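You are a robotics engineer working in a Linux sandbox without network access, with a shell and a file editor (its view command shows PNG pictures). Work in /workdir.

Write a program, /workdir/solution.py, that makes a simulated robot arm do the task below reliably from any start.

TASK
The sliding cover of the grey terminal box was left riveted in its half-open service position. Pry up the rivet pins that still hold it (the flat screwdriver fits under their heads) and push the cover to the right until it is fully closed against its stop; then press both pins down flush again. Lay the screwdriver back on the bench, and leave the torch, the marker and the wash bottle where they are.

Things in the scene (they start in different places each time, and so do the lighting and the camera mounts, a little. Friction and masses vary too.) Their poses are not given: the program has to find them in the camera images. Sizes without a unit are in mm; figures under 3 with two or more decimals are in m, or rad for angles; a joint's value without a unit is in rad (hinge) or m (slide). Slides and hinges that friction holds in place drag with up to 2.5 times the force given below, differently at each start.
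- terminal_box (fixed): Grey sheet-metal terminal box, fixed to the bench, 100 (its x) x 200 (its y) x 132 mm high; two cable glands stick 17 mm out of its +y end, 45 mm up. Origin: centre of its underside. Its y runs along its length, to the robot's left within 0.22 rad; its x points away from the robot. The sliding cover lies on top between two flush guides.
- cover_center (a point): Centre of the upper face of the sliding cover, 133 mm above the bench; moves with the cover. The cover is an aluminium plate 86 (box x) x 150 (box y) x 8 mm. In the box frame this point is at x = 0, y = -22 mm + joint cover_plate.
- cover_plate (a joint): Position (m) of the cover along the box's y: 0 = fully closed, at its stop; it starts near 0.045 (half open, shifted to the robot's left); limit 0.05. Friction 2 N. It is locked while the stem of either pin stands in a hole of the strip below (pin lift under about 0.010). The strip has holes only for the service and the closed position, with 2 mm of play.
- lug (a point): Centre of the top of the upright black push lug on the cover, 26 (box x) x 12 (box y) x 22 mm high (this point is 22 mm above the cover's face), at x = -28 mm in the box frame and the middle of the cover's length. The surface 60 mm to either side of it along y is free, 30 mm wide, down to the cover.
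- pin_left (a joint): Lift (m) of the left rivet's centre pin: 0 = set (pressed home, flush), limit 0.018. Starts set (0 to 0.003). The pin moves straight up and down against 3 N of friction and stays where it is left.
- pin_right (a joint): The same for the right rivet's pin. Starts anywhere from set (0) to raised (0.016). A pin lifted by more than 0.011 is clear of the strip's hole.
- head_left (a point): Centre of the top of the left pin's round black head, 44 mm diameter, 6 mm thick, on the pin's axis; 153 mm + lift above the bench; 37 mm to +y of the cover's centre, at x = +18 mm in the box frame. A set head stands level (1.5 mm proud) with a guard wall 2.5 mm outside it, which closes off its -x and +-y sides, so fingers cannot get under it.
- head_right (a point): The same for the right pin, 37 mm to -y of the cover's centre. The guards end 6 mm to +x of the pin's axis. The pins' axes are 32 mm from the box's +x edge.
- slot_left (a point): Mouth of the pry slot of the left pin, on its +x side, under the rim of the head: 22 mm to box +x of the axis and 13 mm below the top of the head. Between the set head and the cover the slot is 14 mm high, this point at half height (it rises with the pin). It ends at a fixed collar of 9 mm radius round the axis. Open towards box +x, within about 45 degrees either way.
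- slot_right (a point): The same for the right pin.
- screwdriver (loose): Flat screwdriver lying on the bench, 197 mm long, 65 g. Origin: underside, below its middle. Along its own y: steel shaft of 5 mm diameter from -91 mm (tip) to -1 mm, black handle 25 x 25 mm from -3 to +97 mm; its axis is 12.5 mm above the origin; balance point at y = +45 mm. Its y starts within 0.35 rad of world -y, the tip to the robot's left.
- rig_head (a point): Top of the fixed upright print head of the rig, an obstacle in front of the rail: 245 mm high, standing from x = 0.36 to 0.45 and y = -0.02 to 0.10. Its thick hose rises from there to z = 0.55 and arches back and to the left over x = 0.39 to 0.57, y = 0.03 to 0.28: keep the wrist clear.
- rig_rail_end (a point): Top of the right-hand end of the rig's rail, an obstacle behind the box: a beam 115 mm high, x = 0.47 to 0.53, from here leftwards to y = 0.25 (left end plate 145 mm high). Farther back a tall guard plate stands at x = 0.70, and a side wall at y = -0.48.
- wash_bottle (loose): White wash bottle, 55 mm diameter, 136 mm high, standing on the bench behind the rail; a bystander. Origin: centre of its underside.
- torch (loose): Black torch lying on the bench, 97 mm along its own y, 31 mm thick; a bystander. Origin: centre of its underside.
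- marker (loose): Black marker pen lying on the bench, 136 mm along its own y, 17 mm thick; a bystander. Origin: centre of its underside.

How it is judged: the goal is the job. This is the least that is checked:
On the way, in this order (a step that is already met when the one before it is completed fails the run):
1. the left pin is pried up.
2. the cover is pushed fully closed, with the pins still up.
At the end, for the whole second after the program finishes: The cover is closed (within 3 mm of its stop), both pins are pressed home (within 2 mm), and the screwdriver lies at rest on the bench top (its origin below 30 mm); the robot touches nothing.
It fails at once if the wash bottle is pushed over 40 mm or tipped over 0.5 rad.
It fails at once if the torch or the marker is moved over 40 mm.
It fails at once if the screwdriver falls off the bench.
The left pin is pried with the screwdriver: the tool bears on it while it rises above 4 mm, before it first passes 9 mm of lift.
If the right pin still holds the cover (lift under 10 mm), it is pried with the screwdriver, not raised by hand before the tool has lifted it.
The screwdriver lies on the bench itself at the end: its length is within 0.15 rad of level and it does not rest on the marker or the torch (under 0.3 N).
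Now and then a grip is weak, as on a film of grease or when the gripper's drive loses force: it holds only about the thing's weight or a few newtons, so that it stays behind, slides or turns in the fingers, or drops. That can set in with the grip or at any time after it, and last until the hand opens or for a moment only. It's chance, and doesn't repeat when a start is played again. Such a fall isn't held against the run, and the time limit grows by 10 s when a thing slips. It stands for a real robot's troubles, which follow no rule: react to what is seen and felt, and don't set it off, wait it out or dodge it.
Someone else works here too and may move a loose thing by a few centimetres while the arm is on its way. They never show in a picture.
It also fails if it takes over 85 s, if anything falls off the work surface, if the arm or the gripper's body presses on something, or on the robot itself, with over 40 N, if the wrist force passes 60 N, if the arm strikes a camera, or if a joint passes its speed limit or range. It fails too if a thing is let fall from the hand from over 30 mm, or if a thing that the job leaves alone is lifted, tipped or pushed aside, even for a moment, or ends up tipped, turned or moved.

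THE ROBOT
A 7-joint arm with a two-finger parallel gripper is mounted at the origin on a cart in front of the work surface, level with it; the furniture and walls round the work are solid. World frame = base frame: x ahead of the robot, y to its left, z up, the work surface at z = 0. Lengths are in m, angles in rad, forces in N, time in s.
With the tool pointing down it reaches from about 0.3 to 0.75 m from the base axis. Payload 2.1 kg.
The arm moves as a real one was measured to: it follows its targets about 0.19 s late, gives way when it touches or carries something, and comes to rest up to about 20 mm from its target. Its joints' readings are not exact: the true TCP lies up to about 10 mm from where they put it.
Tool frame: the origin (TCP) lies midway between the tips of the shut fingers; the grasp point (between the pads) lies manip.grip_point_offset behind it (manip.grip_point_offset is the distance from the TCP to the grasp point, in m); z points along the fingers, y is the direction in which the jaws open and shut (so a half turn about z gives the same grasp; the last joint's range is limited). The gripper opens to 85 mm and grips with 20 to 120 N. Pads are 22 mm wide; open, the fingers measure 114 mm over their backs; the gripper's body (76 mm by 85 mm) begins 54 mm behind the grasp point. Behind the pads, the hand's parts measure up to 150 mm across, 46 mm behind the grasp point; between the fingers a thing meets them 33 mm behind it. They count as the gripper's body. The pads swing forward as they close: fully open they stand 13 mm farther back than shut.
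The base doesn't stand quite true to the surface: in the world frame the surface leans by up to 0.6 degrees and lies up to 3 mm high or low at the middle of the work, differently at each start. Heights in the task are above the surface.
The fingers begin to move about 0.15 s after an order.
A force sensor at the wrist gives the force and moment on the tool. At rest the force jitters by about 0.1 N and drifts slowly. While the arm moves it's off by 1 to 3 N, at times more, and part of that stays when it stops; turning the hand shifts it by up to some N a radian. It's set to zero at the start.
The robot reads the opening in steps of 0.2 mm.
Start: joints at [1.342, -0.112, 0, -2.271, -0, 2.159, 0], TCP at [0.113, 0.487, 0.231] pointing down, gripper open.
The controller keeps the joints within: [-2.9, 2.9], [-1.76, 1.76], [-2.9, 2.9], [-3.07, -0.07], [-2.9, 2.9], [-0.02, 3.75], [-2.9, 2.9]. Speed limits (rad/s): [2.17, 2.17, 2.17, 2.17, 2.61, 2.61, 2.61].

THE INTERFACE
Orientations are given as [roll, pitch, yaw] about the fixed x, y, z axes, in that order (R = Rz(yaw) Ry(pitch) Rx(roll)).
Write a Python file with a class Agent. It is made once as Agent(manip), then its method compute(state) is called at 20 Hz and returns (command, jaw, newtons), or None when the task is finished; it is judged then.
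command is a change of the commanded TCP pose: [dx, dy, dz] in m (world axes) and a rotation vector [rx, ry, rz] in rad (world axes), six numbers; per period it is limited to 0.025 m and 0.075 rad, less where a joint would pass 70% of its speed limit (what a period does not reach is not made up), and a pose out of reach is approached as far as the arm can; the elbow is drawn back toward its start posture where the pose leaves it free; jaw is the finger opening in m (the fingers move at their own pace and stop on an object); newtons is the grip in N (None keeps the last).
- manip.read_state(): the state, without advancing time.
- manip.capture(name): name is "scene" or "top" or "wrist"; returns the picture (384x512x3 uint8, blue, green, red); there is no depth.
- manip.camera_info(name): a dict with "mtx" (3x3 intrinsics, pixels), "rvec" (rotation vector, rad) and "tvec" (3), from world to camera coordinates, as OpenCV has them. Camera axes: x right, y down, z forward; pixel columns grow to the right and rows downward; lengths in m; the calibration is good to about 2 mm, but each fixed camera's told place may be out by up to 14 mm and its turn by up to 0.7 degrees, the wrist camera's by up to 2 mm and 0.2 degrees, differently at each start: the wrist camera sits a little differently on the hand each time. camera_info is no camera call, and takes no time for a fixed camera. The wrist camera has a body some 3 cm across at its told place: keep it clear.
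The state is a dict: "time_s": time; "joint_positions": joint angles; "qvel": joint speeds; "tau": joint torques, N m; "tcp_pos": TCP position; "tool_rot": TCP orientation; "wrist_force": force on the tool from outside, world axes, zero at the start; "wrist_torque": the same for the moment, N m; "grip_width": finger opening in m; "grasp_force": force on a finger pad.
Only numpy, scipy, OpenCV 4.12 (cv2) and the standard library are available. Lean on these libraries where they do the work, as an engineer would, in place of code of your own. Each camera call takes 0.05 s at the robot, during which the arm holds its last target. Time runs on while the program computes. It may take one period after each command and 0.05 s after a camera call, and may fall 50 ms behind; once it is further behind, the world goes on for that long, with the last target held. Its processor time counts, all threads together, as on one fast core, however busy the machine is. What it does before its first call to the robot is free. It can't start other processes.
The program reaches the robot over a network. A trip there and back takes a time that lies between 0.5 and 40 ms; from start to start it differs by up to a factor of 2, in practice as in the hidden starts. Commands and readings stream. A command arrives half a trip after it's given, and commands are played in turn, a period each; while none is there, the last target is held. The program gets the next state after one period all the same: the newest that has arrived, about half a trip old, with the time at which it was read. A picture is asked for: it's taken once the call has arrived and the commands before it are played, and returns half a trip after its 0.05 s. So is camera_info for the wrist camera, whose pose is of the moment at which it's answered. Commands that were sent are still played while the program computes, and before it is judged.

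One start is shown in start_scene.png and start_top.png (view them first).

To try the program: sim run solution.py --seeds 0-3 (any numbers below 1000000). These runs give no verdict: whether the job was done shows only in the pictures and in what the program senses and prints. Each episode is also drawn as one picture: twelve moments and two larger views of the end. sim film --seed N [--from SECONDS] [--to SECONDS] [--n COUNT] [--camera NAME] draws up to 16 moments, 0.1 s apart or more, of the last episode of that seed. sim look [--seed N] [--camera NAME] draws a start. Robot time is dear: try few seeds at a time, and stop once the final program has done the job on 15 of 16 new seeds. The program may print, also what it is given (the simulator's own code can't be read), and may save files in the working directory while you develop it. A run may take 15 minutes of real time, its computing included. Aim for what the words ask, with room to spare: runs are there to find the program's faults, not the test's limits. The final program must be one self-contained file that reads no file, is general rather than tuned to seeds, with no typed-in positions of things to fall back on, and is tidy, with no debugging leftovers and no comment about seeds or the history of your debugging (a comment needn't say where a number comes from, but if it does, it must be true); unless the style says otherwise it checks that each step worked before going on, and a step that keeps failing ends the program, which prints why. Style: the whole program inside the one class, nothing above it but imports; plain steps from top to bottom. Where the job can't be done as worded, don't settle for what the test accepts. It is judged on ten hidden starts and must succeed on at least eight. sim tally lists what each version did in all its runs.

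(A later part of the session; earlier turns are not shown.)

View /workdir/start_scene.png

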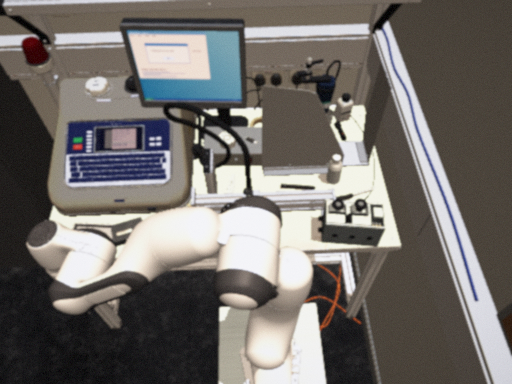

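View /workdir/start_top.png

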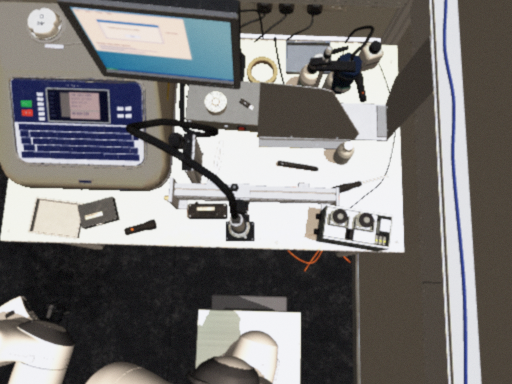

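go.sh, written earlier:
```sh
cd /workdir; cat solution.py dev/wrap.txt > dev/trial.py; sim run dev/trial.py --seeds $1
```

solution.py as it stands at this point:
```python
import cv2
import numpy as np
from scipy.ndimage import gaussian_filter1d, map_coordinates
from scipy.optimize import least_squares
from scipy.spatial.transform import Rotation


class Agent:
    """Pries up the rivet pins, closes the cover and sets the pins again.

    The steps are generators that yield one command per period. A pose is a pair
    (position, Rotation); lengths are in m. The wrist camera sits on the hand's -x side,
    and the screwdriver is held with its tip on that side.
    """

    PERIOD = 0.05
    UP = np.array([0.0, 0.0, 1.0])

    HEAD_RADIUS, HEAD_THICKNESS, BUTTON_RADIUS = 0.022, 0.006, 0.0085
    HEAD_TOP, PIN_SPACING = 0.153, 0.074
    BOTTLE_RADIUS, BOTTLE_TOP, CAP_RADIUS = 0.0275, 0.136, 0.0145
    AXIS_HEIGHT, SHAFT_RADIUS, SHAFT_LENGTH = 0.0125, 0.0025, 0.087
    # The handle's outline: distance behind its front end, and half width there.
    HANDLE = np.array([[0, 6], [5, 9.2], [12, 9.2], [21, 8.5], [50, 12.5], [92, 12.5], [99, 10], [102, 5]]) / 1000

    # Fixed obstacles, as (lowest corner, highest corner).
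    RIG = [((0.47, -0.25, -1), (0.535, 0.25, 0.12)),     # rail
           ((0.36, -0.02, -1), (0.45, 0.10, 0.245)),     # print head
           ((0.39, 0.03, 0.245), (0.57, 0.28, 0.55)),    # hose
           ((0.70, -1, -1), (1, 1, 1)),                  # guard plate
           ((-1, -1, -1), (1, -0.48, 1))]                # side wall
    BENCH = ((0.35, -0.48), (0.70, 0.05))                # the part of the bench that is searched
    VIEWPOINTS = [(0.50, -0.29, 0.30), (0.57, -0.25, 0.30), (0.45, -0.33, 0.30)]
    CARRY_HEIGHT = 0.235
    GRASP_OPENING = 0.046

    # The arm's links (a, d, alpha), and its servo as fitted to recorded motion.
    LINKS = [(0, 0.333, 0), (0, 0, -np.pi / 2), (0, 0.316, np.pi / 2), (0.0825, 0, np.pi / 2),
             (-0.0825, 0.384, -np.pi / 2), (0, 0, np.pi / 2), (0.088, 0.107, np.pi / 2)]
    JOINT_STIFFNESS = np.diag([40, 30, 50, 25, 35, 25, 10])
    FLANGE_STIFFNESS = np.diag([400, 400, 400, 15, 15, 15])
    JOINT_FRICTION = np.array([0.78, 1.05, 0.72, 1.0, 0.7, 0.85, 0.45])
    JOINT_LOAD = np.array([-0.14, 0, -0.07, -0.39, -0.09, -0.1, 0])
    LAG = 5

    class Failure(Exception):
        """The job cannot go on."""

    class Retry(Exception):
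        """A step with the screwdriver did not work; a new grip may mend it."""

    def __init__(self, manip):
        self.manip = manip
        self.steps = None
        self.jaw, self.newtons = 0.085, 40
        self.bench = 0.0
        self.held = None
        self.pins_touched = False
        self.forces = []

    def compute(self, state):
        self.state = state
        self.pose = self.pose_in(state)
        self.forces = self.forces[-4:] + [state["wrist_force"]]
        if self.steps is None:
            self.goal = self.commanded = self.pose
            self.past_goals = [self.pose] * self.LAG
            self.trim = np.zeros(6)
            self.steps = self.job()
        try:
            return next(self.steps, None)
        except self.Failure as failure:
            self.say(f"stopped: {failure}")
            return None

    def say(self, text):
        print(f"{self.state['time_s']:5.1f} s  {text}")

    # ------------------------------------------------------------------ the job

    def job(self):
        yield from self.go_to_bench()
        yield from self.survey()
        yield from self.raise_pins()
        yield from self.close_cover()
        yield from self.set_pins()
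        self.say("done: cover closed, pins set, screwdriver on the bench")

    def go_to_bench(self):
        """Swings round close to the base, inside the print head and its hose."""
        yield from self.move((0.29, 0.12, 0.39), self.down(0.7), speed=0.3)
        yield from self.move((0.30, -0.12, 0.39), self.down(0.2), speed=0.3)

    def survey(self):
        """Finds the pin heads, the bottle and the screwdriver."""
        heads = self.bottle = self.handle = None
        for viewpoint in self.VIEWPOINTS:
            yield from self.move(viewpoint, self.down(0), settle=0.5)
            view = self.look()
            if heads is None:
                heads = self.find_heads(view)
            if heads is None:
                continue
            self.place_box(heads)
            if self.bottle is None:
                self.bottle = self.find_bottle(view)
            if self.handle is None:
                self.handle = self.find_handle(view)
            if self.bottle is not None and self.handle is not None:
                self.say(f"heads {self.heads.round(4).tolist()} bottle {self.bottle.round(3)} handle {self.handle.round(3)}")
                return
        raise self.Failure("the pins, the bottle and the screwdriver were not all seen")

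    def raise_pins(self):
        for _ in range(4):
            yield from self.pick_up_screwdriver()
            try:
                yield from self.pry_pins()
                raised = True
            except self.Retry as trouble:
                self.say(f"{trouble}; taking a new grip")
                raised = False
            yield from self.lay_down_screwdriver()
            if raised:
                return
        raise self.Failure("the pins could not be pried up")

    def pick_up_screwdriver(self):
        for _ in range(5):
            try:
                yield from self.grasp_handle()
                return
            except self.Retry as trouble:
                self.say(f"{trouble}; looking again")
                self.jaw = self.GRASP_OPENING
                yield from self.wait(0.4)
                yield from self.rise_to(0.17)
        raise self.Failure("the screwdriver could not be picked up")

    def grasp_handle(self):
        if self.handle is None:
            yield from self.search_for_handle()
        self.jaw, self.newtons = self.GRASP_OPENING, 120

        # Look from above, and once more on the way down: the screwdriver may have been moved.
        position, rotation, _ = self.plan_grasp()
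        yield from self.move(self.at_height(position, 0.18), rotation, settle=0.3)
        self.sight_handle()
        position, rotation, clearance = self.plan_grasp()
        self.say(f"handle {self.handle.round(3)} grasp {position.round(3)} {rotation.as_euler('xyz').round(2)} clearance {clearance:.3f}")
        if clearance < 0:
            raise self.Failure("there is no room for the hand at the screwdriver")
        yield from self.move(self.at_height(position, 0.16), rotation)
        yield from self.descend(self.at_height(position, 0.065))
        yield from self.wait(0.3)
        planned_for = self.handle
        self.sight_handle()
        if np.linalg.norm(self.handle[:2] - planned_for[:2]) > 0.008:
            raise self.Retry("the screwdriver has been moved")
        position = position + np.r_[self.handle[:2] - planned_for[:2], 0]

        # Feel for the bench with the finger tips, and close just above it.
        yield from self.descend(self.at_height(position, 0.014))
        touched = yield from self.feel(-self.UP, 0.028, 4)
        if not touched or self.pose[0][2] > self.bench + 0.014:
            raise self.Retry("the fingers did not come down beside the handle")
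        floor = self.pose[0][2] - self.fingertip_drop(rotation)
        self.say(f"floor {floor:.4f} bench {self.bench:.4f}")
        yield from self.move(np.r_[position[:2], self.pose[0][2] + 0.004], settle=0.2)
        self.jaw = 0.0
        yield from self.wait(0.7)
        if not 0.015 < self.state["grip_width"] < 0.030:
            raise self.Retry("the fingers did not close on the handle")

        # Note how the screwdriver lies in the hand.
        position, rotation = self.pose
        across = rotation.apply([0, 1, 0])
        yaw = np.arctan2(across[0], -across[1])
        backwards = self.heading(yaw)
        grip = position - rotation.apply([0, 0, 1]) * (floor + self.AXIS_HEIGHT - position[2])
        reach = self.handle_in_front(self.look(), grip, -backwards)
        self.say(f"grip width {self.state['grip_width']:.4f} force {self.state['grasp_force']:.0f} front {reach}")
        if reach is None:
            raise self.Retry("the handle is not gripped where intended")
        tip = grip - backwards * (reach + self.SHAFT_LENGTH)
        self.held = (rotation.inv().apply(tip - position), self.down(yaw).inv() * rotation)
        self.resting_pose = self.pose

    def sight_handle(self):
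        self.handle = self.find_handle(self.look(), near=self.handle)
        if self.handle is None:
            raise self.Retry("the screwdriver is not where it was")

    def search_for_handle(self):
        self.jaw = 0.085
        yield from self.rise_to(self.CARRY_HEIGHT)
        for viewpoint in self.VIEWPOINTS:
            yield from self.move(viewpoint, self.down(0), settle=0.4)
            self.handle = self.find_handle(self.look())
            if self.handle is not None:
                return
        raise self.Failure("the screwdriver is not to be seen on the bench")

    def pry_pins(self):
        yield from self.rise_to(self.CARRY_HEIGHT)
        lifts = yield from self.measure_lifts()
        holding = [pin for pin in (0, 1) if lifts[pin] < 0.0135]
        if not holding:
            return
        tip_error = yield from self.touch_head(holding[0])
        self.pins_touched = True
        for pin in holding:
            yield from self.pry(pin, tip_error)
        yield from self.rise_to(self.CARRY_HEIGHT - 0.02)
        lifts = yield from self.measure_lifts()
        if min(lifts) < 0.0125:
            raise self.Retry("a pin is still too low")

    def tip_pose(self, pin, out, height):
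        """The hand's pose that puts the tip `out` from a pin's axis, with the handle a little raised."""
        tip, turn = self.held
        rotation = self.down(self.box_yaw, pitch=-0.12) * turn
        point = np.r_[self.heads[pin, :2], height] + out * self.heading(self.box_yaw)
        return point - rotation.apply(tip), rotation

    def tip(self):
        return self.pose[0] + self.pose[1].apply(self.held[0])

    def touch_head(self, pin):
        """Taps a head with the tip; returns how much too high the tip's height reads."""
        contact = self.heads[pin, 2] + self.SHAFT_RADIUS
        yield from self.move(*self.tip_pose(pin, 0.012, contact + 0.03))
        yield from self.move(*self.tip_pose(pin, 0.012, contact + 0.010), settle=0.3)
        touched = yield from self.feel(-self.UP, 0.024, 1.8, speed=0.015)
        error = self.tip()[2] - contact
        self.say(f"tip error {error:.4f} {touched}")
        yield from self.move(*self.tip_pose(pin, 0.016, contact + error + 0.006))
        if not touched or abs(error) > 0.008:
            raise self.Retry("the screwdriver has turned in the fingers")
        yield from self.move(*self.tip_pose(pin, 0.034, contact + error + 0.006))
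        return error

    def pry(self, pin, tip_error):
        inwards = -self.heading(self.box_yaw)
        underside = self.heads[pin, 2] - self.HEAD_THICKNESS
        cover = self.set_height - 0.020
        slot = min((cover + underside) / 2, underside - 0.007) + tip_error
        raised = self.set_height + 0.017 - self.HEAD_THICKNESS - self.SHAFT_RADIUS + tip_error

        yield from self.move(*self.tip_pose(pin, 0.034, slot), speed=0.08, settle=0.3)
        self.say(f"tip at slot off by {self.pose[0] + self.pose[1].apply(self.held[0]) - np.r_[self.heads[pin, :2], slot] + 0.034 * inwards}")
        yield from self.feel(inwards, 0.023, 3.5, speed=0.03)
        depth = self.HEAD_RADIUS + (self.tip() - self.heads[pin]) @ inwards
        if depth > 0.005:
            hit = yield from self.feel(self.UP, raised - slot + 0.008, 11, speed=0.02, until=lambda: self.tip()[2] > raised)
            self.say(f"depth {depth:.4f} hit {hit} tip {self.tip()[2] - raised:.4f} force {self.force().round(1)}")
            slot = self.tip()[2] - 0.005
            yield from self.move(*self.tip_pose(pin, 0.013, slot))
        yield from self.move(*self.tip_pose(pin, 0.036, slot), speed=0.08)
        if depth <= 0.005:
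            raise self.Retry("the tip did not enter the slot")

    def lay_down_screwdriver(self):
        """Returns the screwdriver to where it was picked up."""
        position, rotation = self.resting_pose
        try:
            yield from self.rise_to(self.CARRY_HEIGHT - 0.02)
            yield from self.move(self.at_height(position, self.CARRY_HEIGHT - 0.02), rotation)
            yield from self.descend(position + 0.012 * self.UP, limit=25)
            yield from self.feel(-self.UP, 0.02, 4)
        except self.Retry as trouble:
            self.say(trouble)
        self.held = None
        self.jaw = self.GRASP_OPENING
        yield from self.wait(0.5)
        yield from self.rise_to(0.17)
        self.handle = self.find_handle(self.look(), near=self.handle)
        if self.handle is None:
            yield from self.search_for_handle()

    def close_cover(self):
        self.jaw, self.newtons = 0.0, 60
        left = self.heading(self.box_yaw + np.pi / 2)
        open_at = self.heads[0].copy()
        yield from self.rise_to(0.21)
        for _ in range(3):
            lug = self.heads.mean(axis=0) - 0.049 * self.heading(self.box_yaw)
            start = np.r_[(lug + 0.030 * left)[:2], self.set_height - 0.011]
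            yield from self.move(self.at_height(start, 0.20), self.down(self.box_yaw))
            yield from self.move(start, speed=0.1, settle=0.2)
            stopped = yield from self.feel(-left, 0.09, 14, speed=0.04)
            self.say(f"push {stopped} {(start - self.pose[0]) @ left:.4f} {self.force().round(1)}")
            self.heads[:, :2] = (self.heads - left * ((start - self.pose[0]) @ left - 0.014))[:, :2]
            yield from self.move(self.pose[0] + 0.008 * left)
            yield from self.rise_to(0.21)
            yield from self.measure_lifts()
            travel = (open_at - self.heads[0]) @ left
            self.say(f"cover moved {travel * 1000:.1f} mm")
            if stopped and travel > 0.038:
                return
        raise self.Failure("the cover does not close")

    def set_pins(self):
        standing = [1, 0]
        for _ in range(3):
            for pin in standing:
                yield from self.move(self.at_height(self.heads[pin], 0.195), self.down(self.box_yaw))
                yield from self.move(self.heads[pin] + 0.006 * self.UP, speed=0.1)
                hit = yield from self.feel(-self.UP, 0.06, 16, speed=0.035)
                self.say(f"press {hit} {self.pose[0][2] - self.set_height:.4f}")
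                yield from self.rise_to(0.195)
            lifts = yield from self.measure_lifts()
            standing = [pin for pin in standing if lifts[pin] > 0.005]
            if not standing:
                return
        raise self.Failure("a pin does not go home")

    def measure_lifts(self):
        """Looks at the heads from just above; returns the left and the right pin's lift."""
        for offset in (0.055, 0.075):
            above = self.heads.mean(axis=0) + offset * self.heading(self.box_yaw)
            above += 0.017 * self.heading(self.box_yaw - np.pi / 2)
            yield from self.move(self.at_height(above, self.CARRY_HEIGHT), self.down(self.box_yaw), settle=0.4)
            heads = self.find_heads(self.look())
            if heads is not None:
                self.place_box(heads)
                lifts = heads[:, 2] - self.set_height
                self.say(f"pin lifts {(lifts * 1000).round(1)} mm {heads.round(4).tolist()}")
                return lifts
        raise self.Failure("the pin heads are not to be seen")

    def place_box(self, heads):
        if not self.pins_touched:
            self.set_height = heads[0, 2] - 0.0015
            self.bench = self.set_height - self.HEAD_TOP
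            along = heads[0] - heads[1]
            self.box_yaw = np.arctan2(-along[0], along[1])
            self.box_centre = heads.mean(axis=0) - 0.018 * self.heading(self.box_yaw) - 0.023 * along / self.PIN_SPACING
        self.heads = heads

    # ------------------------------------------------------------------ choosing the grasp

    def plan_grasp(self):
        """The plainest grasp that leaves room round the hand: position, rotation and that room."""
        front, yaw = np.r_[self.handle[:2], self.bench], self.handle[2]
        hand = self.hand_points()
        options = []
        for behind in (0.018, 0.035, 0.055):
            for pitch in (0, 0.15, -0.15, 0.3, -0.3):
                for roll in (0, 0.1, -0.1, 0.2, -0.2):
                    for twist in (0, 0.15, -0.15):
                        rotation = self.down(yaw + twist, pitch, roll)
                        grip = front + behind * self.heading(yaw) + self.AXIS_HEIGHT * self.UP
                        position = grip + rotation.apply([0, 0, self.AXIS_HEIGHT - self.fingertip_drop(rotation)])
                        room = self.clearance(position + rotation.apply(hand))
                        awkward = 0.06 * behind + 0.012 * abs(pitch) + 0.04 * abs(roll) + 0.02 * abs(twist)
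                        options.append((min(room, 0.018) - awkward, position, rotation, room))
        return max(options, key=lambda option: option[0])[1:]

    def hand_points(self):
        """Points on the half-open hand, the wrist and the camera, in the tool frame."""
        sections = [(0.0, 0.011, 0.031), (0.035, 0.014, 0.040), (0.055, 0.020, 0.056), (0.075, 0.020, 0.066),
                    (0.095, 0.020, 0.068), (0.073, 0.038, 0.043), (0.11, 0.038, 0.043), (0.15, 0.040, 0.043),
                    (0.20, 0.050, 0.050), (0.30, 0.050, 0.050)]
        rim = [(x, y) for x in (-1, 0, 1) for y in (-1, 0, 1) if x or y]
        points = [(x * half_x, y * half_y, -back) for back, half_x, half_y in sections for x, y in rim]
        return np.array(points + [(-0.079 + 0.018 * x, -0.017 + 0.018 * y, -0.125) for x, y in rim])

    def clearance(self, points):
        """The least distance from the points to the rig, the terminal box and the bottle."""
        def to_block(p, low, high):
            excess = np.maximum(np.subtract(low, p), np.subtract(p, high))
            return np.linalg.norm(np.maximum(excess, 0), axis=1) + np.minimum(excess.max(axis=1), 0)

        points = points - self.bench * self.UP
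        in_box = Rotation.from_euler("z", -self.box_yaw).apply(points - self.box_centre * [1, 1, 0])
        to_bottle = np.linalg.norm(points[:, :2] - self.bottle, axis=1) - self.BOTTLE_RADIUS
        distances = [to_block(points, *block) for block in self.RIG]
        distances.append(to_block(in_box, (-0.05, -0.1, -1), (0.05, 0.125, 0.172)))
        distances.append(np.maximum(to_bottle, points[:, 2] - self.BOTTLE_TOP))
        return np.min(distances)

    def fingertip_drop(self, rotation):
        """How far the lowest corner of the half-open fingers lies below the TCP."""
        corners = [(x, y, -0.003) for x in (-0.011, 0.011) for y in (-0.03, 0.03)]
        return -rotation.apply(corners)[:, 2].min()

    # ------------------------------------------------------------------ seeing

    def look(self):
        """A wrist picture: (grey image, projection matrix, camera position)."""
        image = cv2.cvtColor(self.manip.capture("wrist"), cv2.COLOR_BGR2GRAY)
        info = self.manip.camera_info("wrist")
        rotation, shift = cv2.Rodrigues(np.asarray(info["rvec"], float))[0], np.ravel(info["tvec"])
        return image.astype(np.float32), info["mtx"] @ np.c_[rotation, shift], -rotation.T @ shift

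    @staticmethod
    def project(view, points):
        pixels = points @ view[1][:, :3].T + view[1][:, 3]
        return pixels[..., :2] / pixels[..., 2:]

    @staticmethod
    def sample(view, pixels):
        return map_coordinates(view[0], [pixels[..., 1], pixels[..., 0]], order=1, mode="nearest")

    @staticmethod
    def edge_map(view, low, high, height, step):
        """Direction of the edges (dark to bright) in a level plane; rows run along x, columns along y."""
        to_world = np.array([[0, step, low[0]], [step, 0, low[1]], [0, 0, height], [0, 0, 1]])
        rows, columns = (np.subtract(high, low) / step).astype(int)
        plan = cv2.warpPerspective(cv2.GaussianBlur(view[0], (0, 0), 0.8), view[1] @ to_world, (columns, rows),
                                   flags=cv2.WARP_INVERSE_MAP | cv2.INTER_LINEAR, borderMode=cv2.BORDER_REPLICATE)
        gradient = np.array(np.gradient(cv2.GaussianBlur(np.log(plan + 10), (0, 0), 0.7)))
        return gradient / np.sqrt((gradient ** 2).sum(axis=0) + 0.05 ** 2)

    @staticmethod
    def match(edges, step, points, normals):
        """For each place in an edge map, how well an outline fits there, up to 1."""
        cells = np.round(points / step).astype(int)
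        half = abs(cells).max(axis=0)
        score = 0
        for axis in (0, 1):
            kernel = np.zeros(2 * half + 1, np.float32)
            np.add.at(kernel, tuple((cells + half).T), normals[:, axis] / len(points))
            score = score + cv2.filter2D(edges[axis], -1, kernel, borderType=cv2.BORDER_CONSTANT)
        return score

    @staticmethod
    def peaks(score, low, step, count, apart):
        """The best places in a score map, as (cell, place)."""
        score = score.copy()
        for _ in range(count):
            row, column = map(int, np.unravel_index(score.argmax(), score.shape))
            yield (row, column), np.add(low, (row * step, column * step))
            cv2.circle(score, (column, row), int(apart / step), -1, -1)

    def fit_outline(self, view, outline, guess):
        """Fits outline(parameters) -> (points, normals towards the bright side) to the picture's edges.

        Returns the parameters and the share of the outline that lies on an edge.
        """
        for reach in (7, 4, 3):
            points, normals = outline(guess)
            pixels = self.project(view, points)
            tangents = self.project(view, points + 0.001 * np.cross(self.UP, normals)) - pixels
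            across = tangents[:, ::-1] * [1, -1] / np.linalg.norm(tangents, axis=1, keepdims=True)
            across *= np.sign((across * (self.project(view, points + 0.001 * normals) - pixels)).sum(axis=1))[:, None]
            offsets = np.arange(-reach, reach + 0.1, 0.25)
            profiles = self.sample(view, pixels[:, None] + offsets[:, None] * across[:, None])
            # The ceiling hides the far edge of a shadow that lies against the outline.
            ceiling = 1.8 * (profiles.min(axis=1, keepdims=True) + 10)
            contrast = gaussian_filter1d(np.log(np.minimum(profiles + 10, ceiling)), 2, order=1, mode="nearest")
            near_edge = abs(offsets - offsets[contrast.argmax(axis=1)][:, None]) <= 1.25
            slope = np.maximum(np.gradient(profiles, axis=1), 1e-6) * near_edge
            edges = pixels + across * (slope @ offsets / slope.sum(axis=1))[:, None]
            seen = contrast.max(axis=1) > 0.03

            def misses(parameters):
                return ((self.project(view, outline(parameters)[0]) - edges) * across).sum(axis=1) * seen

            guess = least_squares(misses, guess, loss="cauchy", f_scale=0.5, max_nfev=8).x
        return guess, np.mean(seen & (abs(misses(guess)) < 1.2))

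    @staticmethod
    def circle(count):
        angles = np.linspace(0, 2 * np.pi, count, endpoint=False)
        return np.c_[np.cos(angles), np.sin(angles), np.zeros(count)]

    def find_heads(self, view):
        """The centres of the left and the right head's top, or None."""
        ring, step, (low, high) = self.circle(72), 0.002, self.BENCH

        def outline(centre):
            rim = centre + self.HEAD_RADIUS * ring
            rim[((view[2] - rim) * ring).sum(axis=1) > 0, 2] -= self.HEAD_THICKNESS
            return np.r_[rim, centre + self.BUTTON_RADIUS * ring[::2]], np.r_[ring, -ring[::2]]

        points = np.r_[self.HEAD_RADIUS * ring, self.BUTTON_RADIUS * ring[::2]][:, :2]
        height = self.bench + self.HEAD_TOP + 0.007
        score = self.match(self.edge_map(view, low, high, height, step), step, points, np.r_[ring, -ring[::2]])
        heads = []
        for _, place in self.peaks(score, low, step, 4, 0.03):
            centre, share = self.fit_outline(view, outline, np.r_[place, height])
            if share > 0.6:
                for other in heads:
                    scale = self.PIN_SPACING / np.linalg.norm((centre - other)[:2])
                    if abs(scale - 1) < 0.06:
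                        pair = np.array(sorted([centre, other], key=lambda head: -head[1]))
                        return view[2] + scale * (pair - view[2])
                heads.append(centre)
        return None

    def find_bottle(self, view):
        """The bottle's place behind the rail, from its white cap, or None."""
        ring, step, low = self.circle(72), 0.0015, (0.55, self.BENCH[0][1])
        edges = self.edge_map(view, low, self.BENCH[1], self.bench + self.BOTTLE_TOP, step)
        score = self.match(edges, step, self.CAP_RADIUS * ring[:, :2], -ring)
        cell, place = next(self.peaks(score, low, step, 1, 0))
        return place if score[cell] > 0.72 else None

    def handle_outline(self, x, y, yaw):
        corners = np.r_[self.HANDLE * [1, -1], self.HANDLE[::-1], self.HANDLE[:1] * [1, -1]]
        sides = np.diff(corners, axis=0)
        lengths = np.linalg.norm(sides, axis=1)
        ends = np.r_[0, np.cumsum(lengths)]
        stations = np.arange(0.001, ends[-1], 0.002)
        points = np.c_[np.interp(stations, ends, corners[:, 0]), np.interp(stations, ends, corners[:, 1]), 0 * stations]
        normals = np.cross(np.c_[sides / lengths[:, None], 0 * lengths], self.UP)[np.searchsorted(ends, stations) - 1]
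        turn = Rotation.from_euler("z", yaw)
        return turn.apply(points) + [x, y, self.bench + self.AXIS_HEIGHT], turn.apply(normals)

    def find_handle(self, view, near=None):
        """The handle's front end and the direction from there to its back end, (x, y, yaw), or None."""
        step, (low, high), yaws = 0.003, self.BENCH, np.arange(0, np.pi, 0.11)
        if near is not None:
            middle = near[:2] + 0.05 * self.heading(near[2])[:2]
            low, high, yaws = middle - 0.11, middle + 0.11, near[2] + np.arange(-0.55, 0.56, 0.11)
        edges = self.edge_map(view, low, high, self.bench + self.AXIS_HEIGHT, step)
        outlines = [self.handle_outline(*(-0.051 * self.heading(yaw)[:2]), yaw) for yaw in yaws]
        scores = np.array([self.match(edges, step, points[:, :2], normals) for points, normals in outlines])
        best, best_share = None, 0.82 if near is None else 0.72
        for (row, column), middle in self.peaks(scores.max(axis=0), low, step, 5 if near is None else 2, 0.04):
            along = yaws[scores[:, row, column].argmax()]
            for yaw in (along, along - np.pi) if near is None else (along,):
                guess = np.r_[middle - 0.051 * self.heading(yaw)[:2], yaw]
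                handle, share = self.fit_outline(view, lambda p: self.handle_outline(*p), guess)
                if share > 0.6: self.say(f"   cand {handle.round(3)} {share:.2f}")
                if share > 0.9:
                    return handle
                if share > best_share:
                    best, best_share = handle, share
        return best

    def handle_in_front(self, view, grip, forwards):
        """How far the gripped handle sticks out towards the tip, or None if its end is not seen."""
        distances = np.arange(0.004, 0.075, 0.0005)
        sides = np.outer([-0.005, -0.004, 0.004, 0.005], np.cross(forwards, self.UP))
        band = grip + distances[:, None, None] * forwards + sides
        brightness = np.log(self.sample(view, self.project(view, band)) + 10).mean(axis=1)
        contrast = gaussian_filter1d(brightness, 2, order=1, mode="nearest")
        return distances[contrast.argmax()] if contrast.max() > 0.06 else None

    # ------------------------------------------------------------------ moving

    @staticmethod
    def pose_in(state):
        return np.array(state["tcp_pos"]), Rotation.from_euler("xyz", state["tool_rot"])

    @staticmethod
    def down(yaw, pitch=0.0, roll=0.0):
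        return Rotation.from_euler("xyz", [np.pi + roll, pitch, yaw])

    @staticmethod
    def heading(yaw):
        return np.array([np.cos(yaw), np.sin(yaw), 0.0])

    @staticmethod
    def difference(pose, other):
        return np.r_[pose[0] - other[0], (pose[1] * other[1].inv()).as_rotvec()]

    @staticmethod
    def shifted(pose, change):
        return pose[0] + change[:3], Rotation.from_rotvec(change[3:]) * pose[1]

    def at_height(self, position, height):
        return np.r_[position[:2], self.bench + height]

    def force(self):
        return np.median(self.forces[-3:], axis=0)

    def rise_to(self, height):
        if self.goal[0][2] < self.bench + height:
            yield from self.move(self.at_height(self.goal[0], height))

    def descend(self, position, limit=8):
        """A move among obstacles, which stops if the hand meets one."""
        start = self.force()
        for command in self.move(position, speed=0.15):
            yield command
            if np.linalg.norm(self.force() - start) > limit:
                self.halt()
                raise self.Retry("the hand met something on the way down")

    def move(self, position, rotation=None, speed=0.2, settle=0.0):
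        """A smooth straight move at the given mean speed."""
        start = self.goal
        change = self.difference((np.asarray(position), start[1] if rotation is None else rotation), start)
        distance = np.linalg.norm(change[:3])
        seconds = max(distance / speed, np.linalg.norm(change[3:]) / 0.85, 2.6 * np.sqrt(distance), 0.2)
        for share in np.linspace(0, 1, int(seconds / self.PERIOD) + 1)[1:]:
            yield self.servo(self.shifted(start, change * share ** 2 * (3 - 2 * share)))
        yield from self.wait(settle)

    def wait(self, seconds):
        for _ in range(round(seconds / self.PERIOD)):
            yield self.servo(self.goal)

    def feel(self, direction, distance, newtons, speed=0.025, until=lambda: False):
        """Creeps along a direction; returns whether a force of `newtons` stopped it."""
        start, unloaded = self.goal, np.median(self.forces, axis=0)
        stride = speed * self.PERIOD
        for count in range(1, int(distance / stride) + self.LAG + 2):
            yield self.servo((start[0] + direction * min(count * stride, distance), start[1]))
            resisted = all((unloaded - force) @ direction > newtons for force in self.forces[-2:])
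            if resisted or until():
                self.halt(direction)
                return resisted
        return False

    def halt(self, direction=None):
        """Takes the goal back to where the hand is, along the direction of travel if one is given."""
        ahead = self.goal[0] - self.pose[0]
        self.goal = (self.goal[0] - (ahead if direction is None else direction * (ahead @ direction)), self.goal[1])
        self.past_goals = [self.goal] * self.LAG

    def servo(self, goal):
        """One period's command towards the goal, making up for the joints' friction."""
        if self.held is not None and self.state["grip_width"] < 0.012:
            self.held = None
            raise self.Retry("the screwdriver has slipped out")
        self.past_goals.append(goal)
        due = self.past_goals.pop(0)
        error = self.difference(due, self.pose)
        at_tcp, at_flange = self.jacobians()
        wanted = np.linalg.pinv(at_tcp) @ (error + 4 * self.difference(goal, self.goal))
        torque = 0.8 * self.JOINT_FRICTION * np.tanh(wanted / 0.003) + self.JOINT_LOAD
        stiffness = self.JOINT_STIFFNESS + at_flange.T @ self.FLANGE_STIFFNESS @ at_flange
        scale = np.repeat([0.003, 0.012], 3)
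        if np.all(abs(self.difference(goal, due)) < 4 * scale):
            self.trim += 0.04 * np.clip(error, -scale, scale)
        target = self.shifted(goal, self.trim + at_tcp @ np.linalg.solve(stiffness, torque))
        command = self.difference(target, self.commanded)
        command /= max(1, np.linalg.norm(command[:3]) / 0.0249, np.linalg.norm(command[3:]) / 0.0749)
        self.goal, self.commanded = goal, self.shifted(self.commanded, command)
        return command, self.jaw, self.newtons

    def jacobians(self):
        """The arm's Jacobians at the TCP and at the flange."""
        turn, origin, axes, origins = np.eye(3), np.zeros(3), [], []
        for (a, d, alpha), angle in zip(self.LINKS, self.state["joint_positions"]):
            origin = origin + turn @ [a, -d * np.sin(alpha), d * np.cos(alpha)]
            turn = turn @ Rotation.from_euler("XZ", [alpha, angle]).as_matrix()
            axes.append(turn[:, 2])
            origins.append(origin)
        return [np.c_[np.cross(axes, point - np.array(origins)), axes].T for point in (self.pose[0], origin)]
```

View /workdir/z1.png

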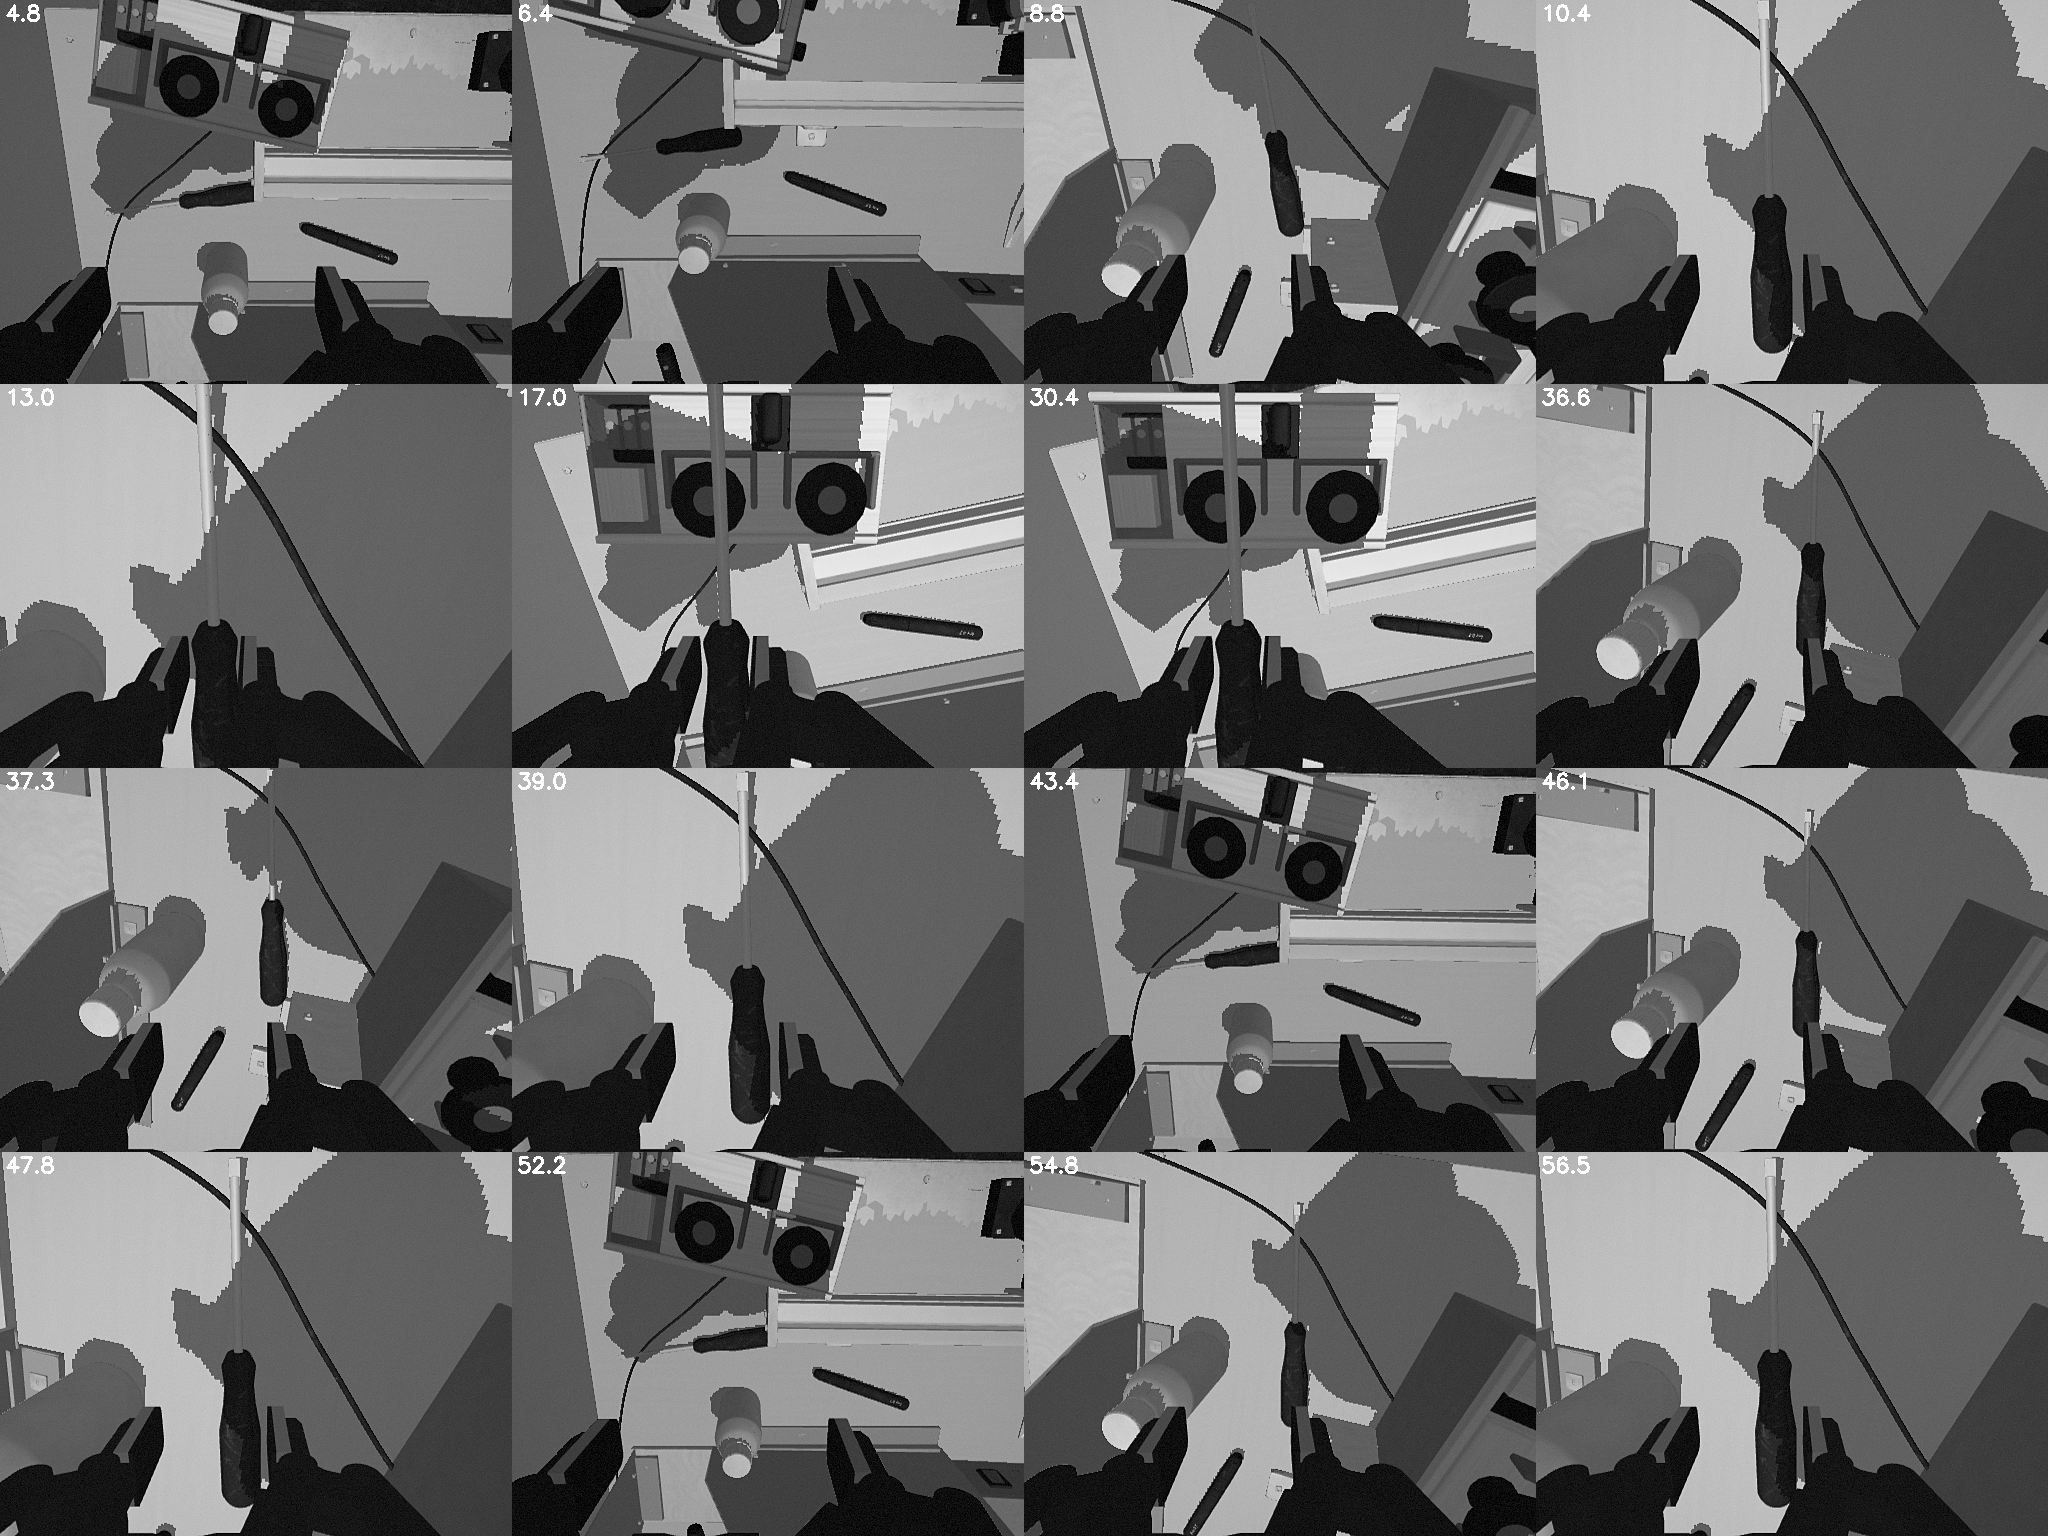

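```bash
cd /workdir; python3 - <<'E'
s=open('solution.py').read()
def rep(a,b):
    global s
    assert a in s,a
    s=s.replace(a,b)
rep("""        return guess, np.mean(seen & (abs(misses(guess)) < 1.2))""","""        tolerance = np.maximum(1.2, 1.5 * np.linalg.norm(tangents, axis=1))
        return guess, np.mean(seen & (abs(misses(guess)) < tolerance))""")
rep("[(0.50, -0.29, 0.30), (0.57, -0.25, 0.30)","[(0.515, -0.32, 0.31), (0.58, -0.24, 0.31)")
rep("above += 0.017 * self.heading(self.box_yaw - np.pi / 2)","above += 0.011 * self.heading(self.box_yaw + np.pi / 2)")
rep("""        raised = self.set_height + 0.017 - self.HEAD_THICKNESS - self.SHAFT_RADIUS + tip_error
""","""        raised = self.set_height + 0.018 - self.HEAD_THICKNESS - self.SHAFT_RADIUS + tip_error
""")
rep("""hit = yield from self.feel(self.UP, raised - slot + 0.008, 11, speed=0.02, until=lambda: self.tip()[2] > raised)""",
"""hit = yield from self.feel(self.UP, raised - slot + 0.025, 10, speed=0.03, until=lambda: self.tip()[2] > raised + 0.009)""")
rep("""            slot = self.tip()[2] - 0.005
            yield from self.move(*self.tip_pose(pin, 0.013, slot))""","""            slot = self.tip()[2] - 0.012
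            yield from self.move(*self.tip_pose(pin, 0.013, slot), settle=0.1)""")
rep("0.023, 3.5, speed=0.03)","0.023, 3.5, speed=0.04)")
rep("""        start, unloaded = self.goal, np.median(self.forces, axis=0)""","""        start, trim, unloaded = self.goal, self.trim.copy(), np.median(self.forces, axis=0)""")
rep("""                self.halt(direction)
""","""                self.halt(direction)
                self.trim = trim
""")
open('solution.py','w').write(s)
E
bash dev/go.sh 0-1
```

```text
seed 0: ran (51.83 s, 0.16 s of it while the program computed)
  peaks (forces smoothed over 0.04 s; joint_speed as a share of its limit): {'wrist_N': 21.86, 'joint_speed': 0.57}
  printed:
      4.9 s     cand [ 0.563 -0.366  1.723] 0.92
      4.9 s  heads [[0.4404, -0.2486, 0.1563], [0.4241, -0.3207, 0.1676]] bottle [ 0.648 -0.303] handle [ 0.563 -0.366  1.723]
      7.3 s     cand [ 0.561 -0.359  1.726] 0.98
      7.3 s  handle [ 0.561 -0.359  1.726] grasp [ 0.56  -0.34   0.007] [ 2.94 -0.15  1.73] clearance 0.018
      8.9 s     cand [ 0.562 -0.357  1.729] 0.86
     10.4 s  floor 0.0018 bench 0.0018
     11.5 s  grip width 0.0235 force 113 front 0.020500000000000015
     15.5 s  pin lifts [ 1.5 10.1] mm [[0.4408, -0.2467, 0.1579], [0.4248, -0.319, 0.1665]]
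     18.4 s  tip error -0.0055 True
     19.5 s  tip at slot off by [-0.00234162  0.00079588 -0.00222833]
     22.1 s  depth 0.0086 hit True tip 0.0085 force [  2.5  -0.9 -10.9]
     24.0 s  tip at slot off by [-0.00184073  0.00106595  0.00059716]
     26.4 s  depth 0.0081 hit False tip 0.0096 force [  2.1  -0.9 -10.7]
     28.9 s  pin lifts [17.8 17.9] mm [[0.4408, -0.2468, 0.1743], [0.425, -0.3191, 0.1743]]
     35.0 s     cand [ 0.563 -0.357  1.697] 0.88
     40.9 s  push True 0.0544 [-0.4 14.2  6.8]
     43.0 s  pin lifts [18.7 18.7] mm [[0.4305, -0.2906, 0.1752], [0.4147, -0.3629, 0.1751]]
     43.0 s  cover moved 45.0 mm
     45.7 s  press True -0.0008
     48.8 s  press True -0.0005
     50.4 s  pin lifts [-0.2 -0.4] mm [[0.4305, -0.2911, 0.1563], [0.4147, -0.3634, 0.1561]]
     50.4 s  done: cover closed, pins set, screwdriver on the bench
    log 42133
seed 1: ran (43.76 s, 0.24 s of it while the program computed)
  peaks (forces smoothed over 0.04 s; joint_speed as a share of its limit): {'wrist_N': 22.25, 'joint_speed': 0.61}
  printed:
      4.9 s     cand [ 0.561 -0.385  1.502] 1.00
      4.9 s  heads [[0.4167, -0.1629, 0.1562], [0.4307, -0.2356, 0.1742]] bottle [ 0.651 -0.312] handle [ 0.561 -0.385  1.502]
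      7.2 s     cand [ 0.563 -0.379  1.502] 1.00
      7.2 s  handle [ 0.563 -0.379  1.502] grasp [ 0.566 -0.361  0.002] [3.04 0.   1.35] clearance 0.019
      8.7 s     cand [ 0.564 -0.376  1.499] 0.88
     10.3 s  floor 0.0027 bench 0.0017
     11.4 s  grip width 0.0238 force 111 front 0.01600000000000001
     14.5 s  pin lifts [ 1.5 15.9] mm [[0.4187, -0.1595, 0.1564], [0.433, -0.2321, 0.1708]]
     17.0 s  tip error -0.0018 True
     18.1 s  tip at slot off by [-0.00198381  0.00036126 -0.00199911]
     20.6 s  depth 0.0096 hit False tip 0.0094 force [ 0.3 -0.5 -9.9]
     23.0 s  pin lifts [19.3 16.8] mm [[0.4179, -0.1565, 0.1741], [0.4322, -0.2291, 0.1716]]
     28.2 s     cand [ 0.565 -0.375  1.335] 0.89
     33.0 s  push True 0.0549 [-7.9 13.2  8.4]
     35.1 s  pin lifts [20.  17.6] mm [[0.4267, -0.2035, 0.1749], [0.441, -0.2761, 0.1725]]
     35.1 s  cover moved 47.8 mm
     37.8 s  press True 0.0006
     40.8 s  press True 0.0007
     42.4 s  pin lifts [0.6 0.8] mm [[0.4268, -0.2039, 0.1555], [0.4412, -0.2765, 0.1557]]
     42.4 s  done: cover closed, pins set, screwdriver on the bench
    log 31013
seed 0 drawn, picture: /workdir/pics/film_10_0.png
seed 1 drawn, picture: /workdir/pics/film_10_1.png
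2 run
```

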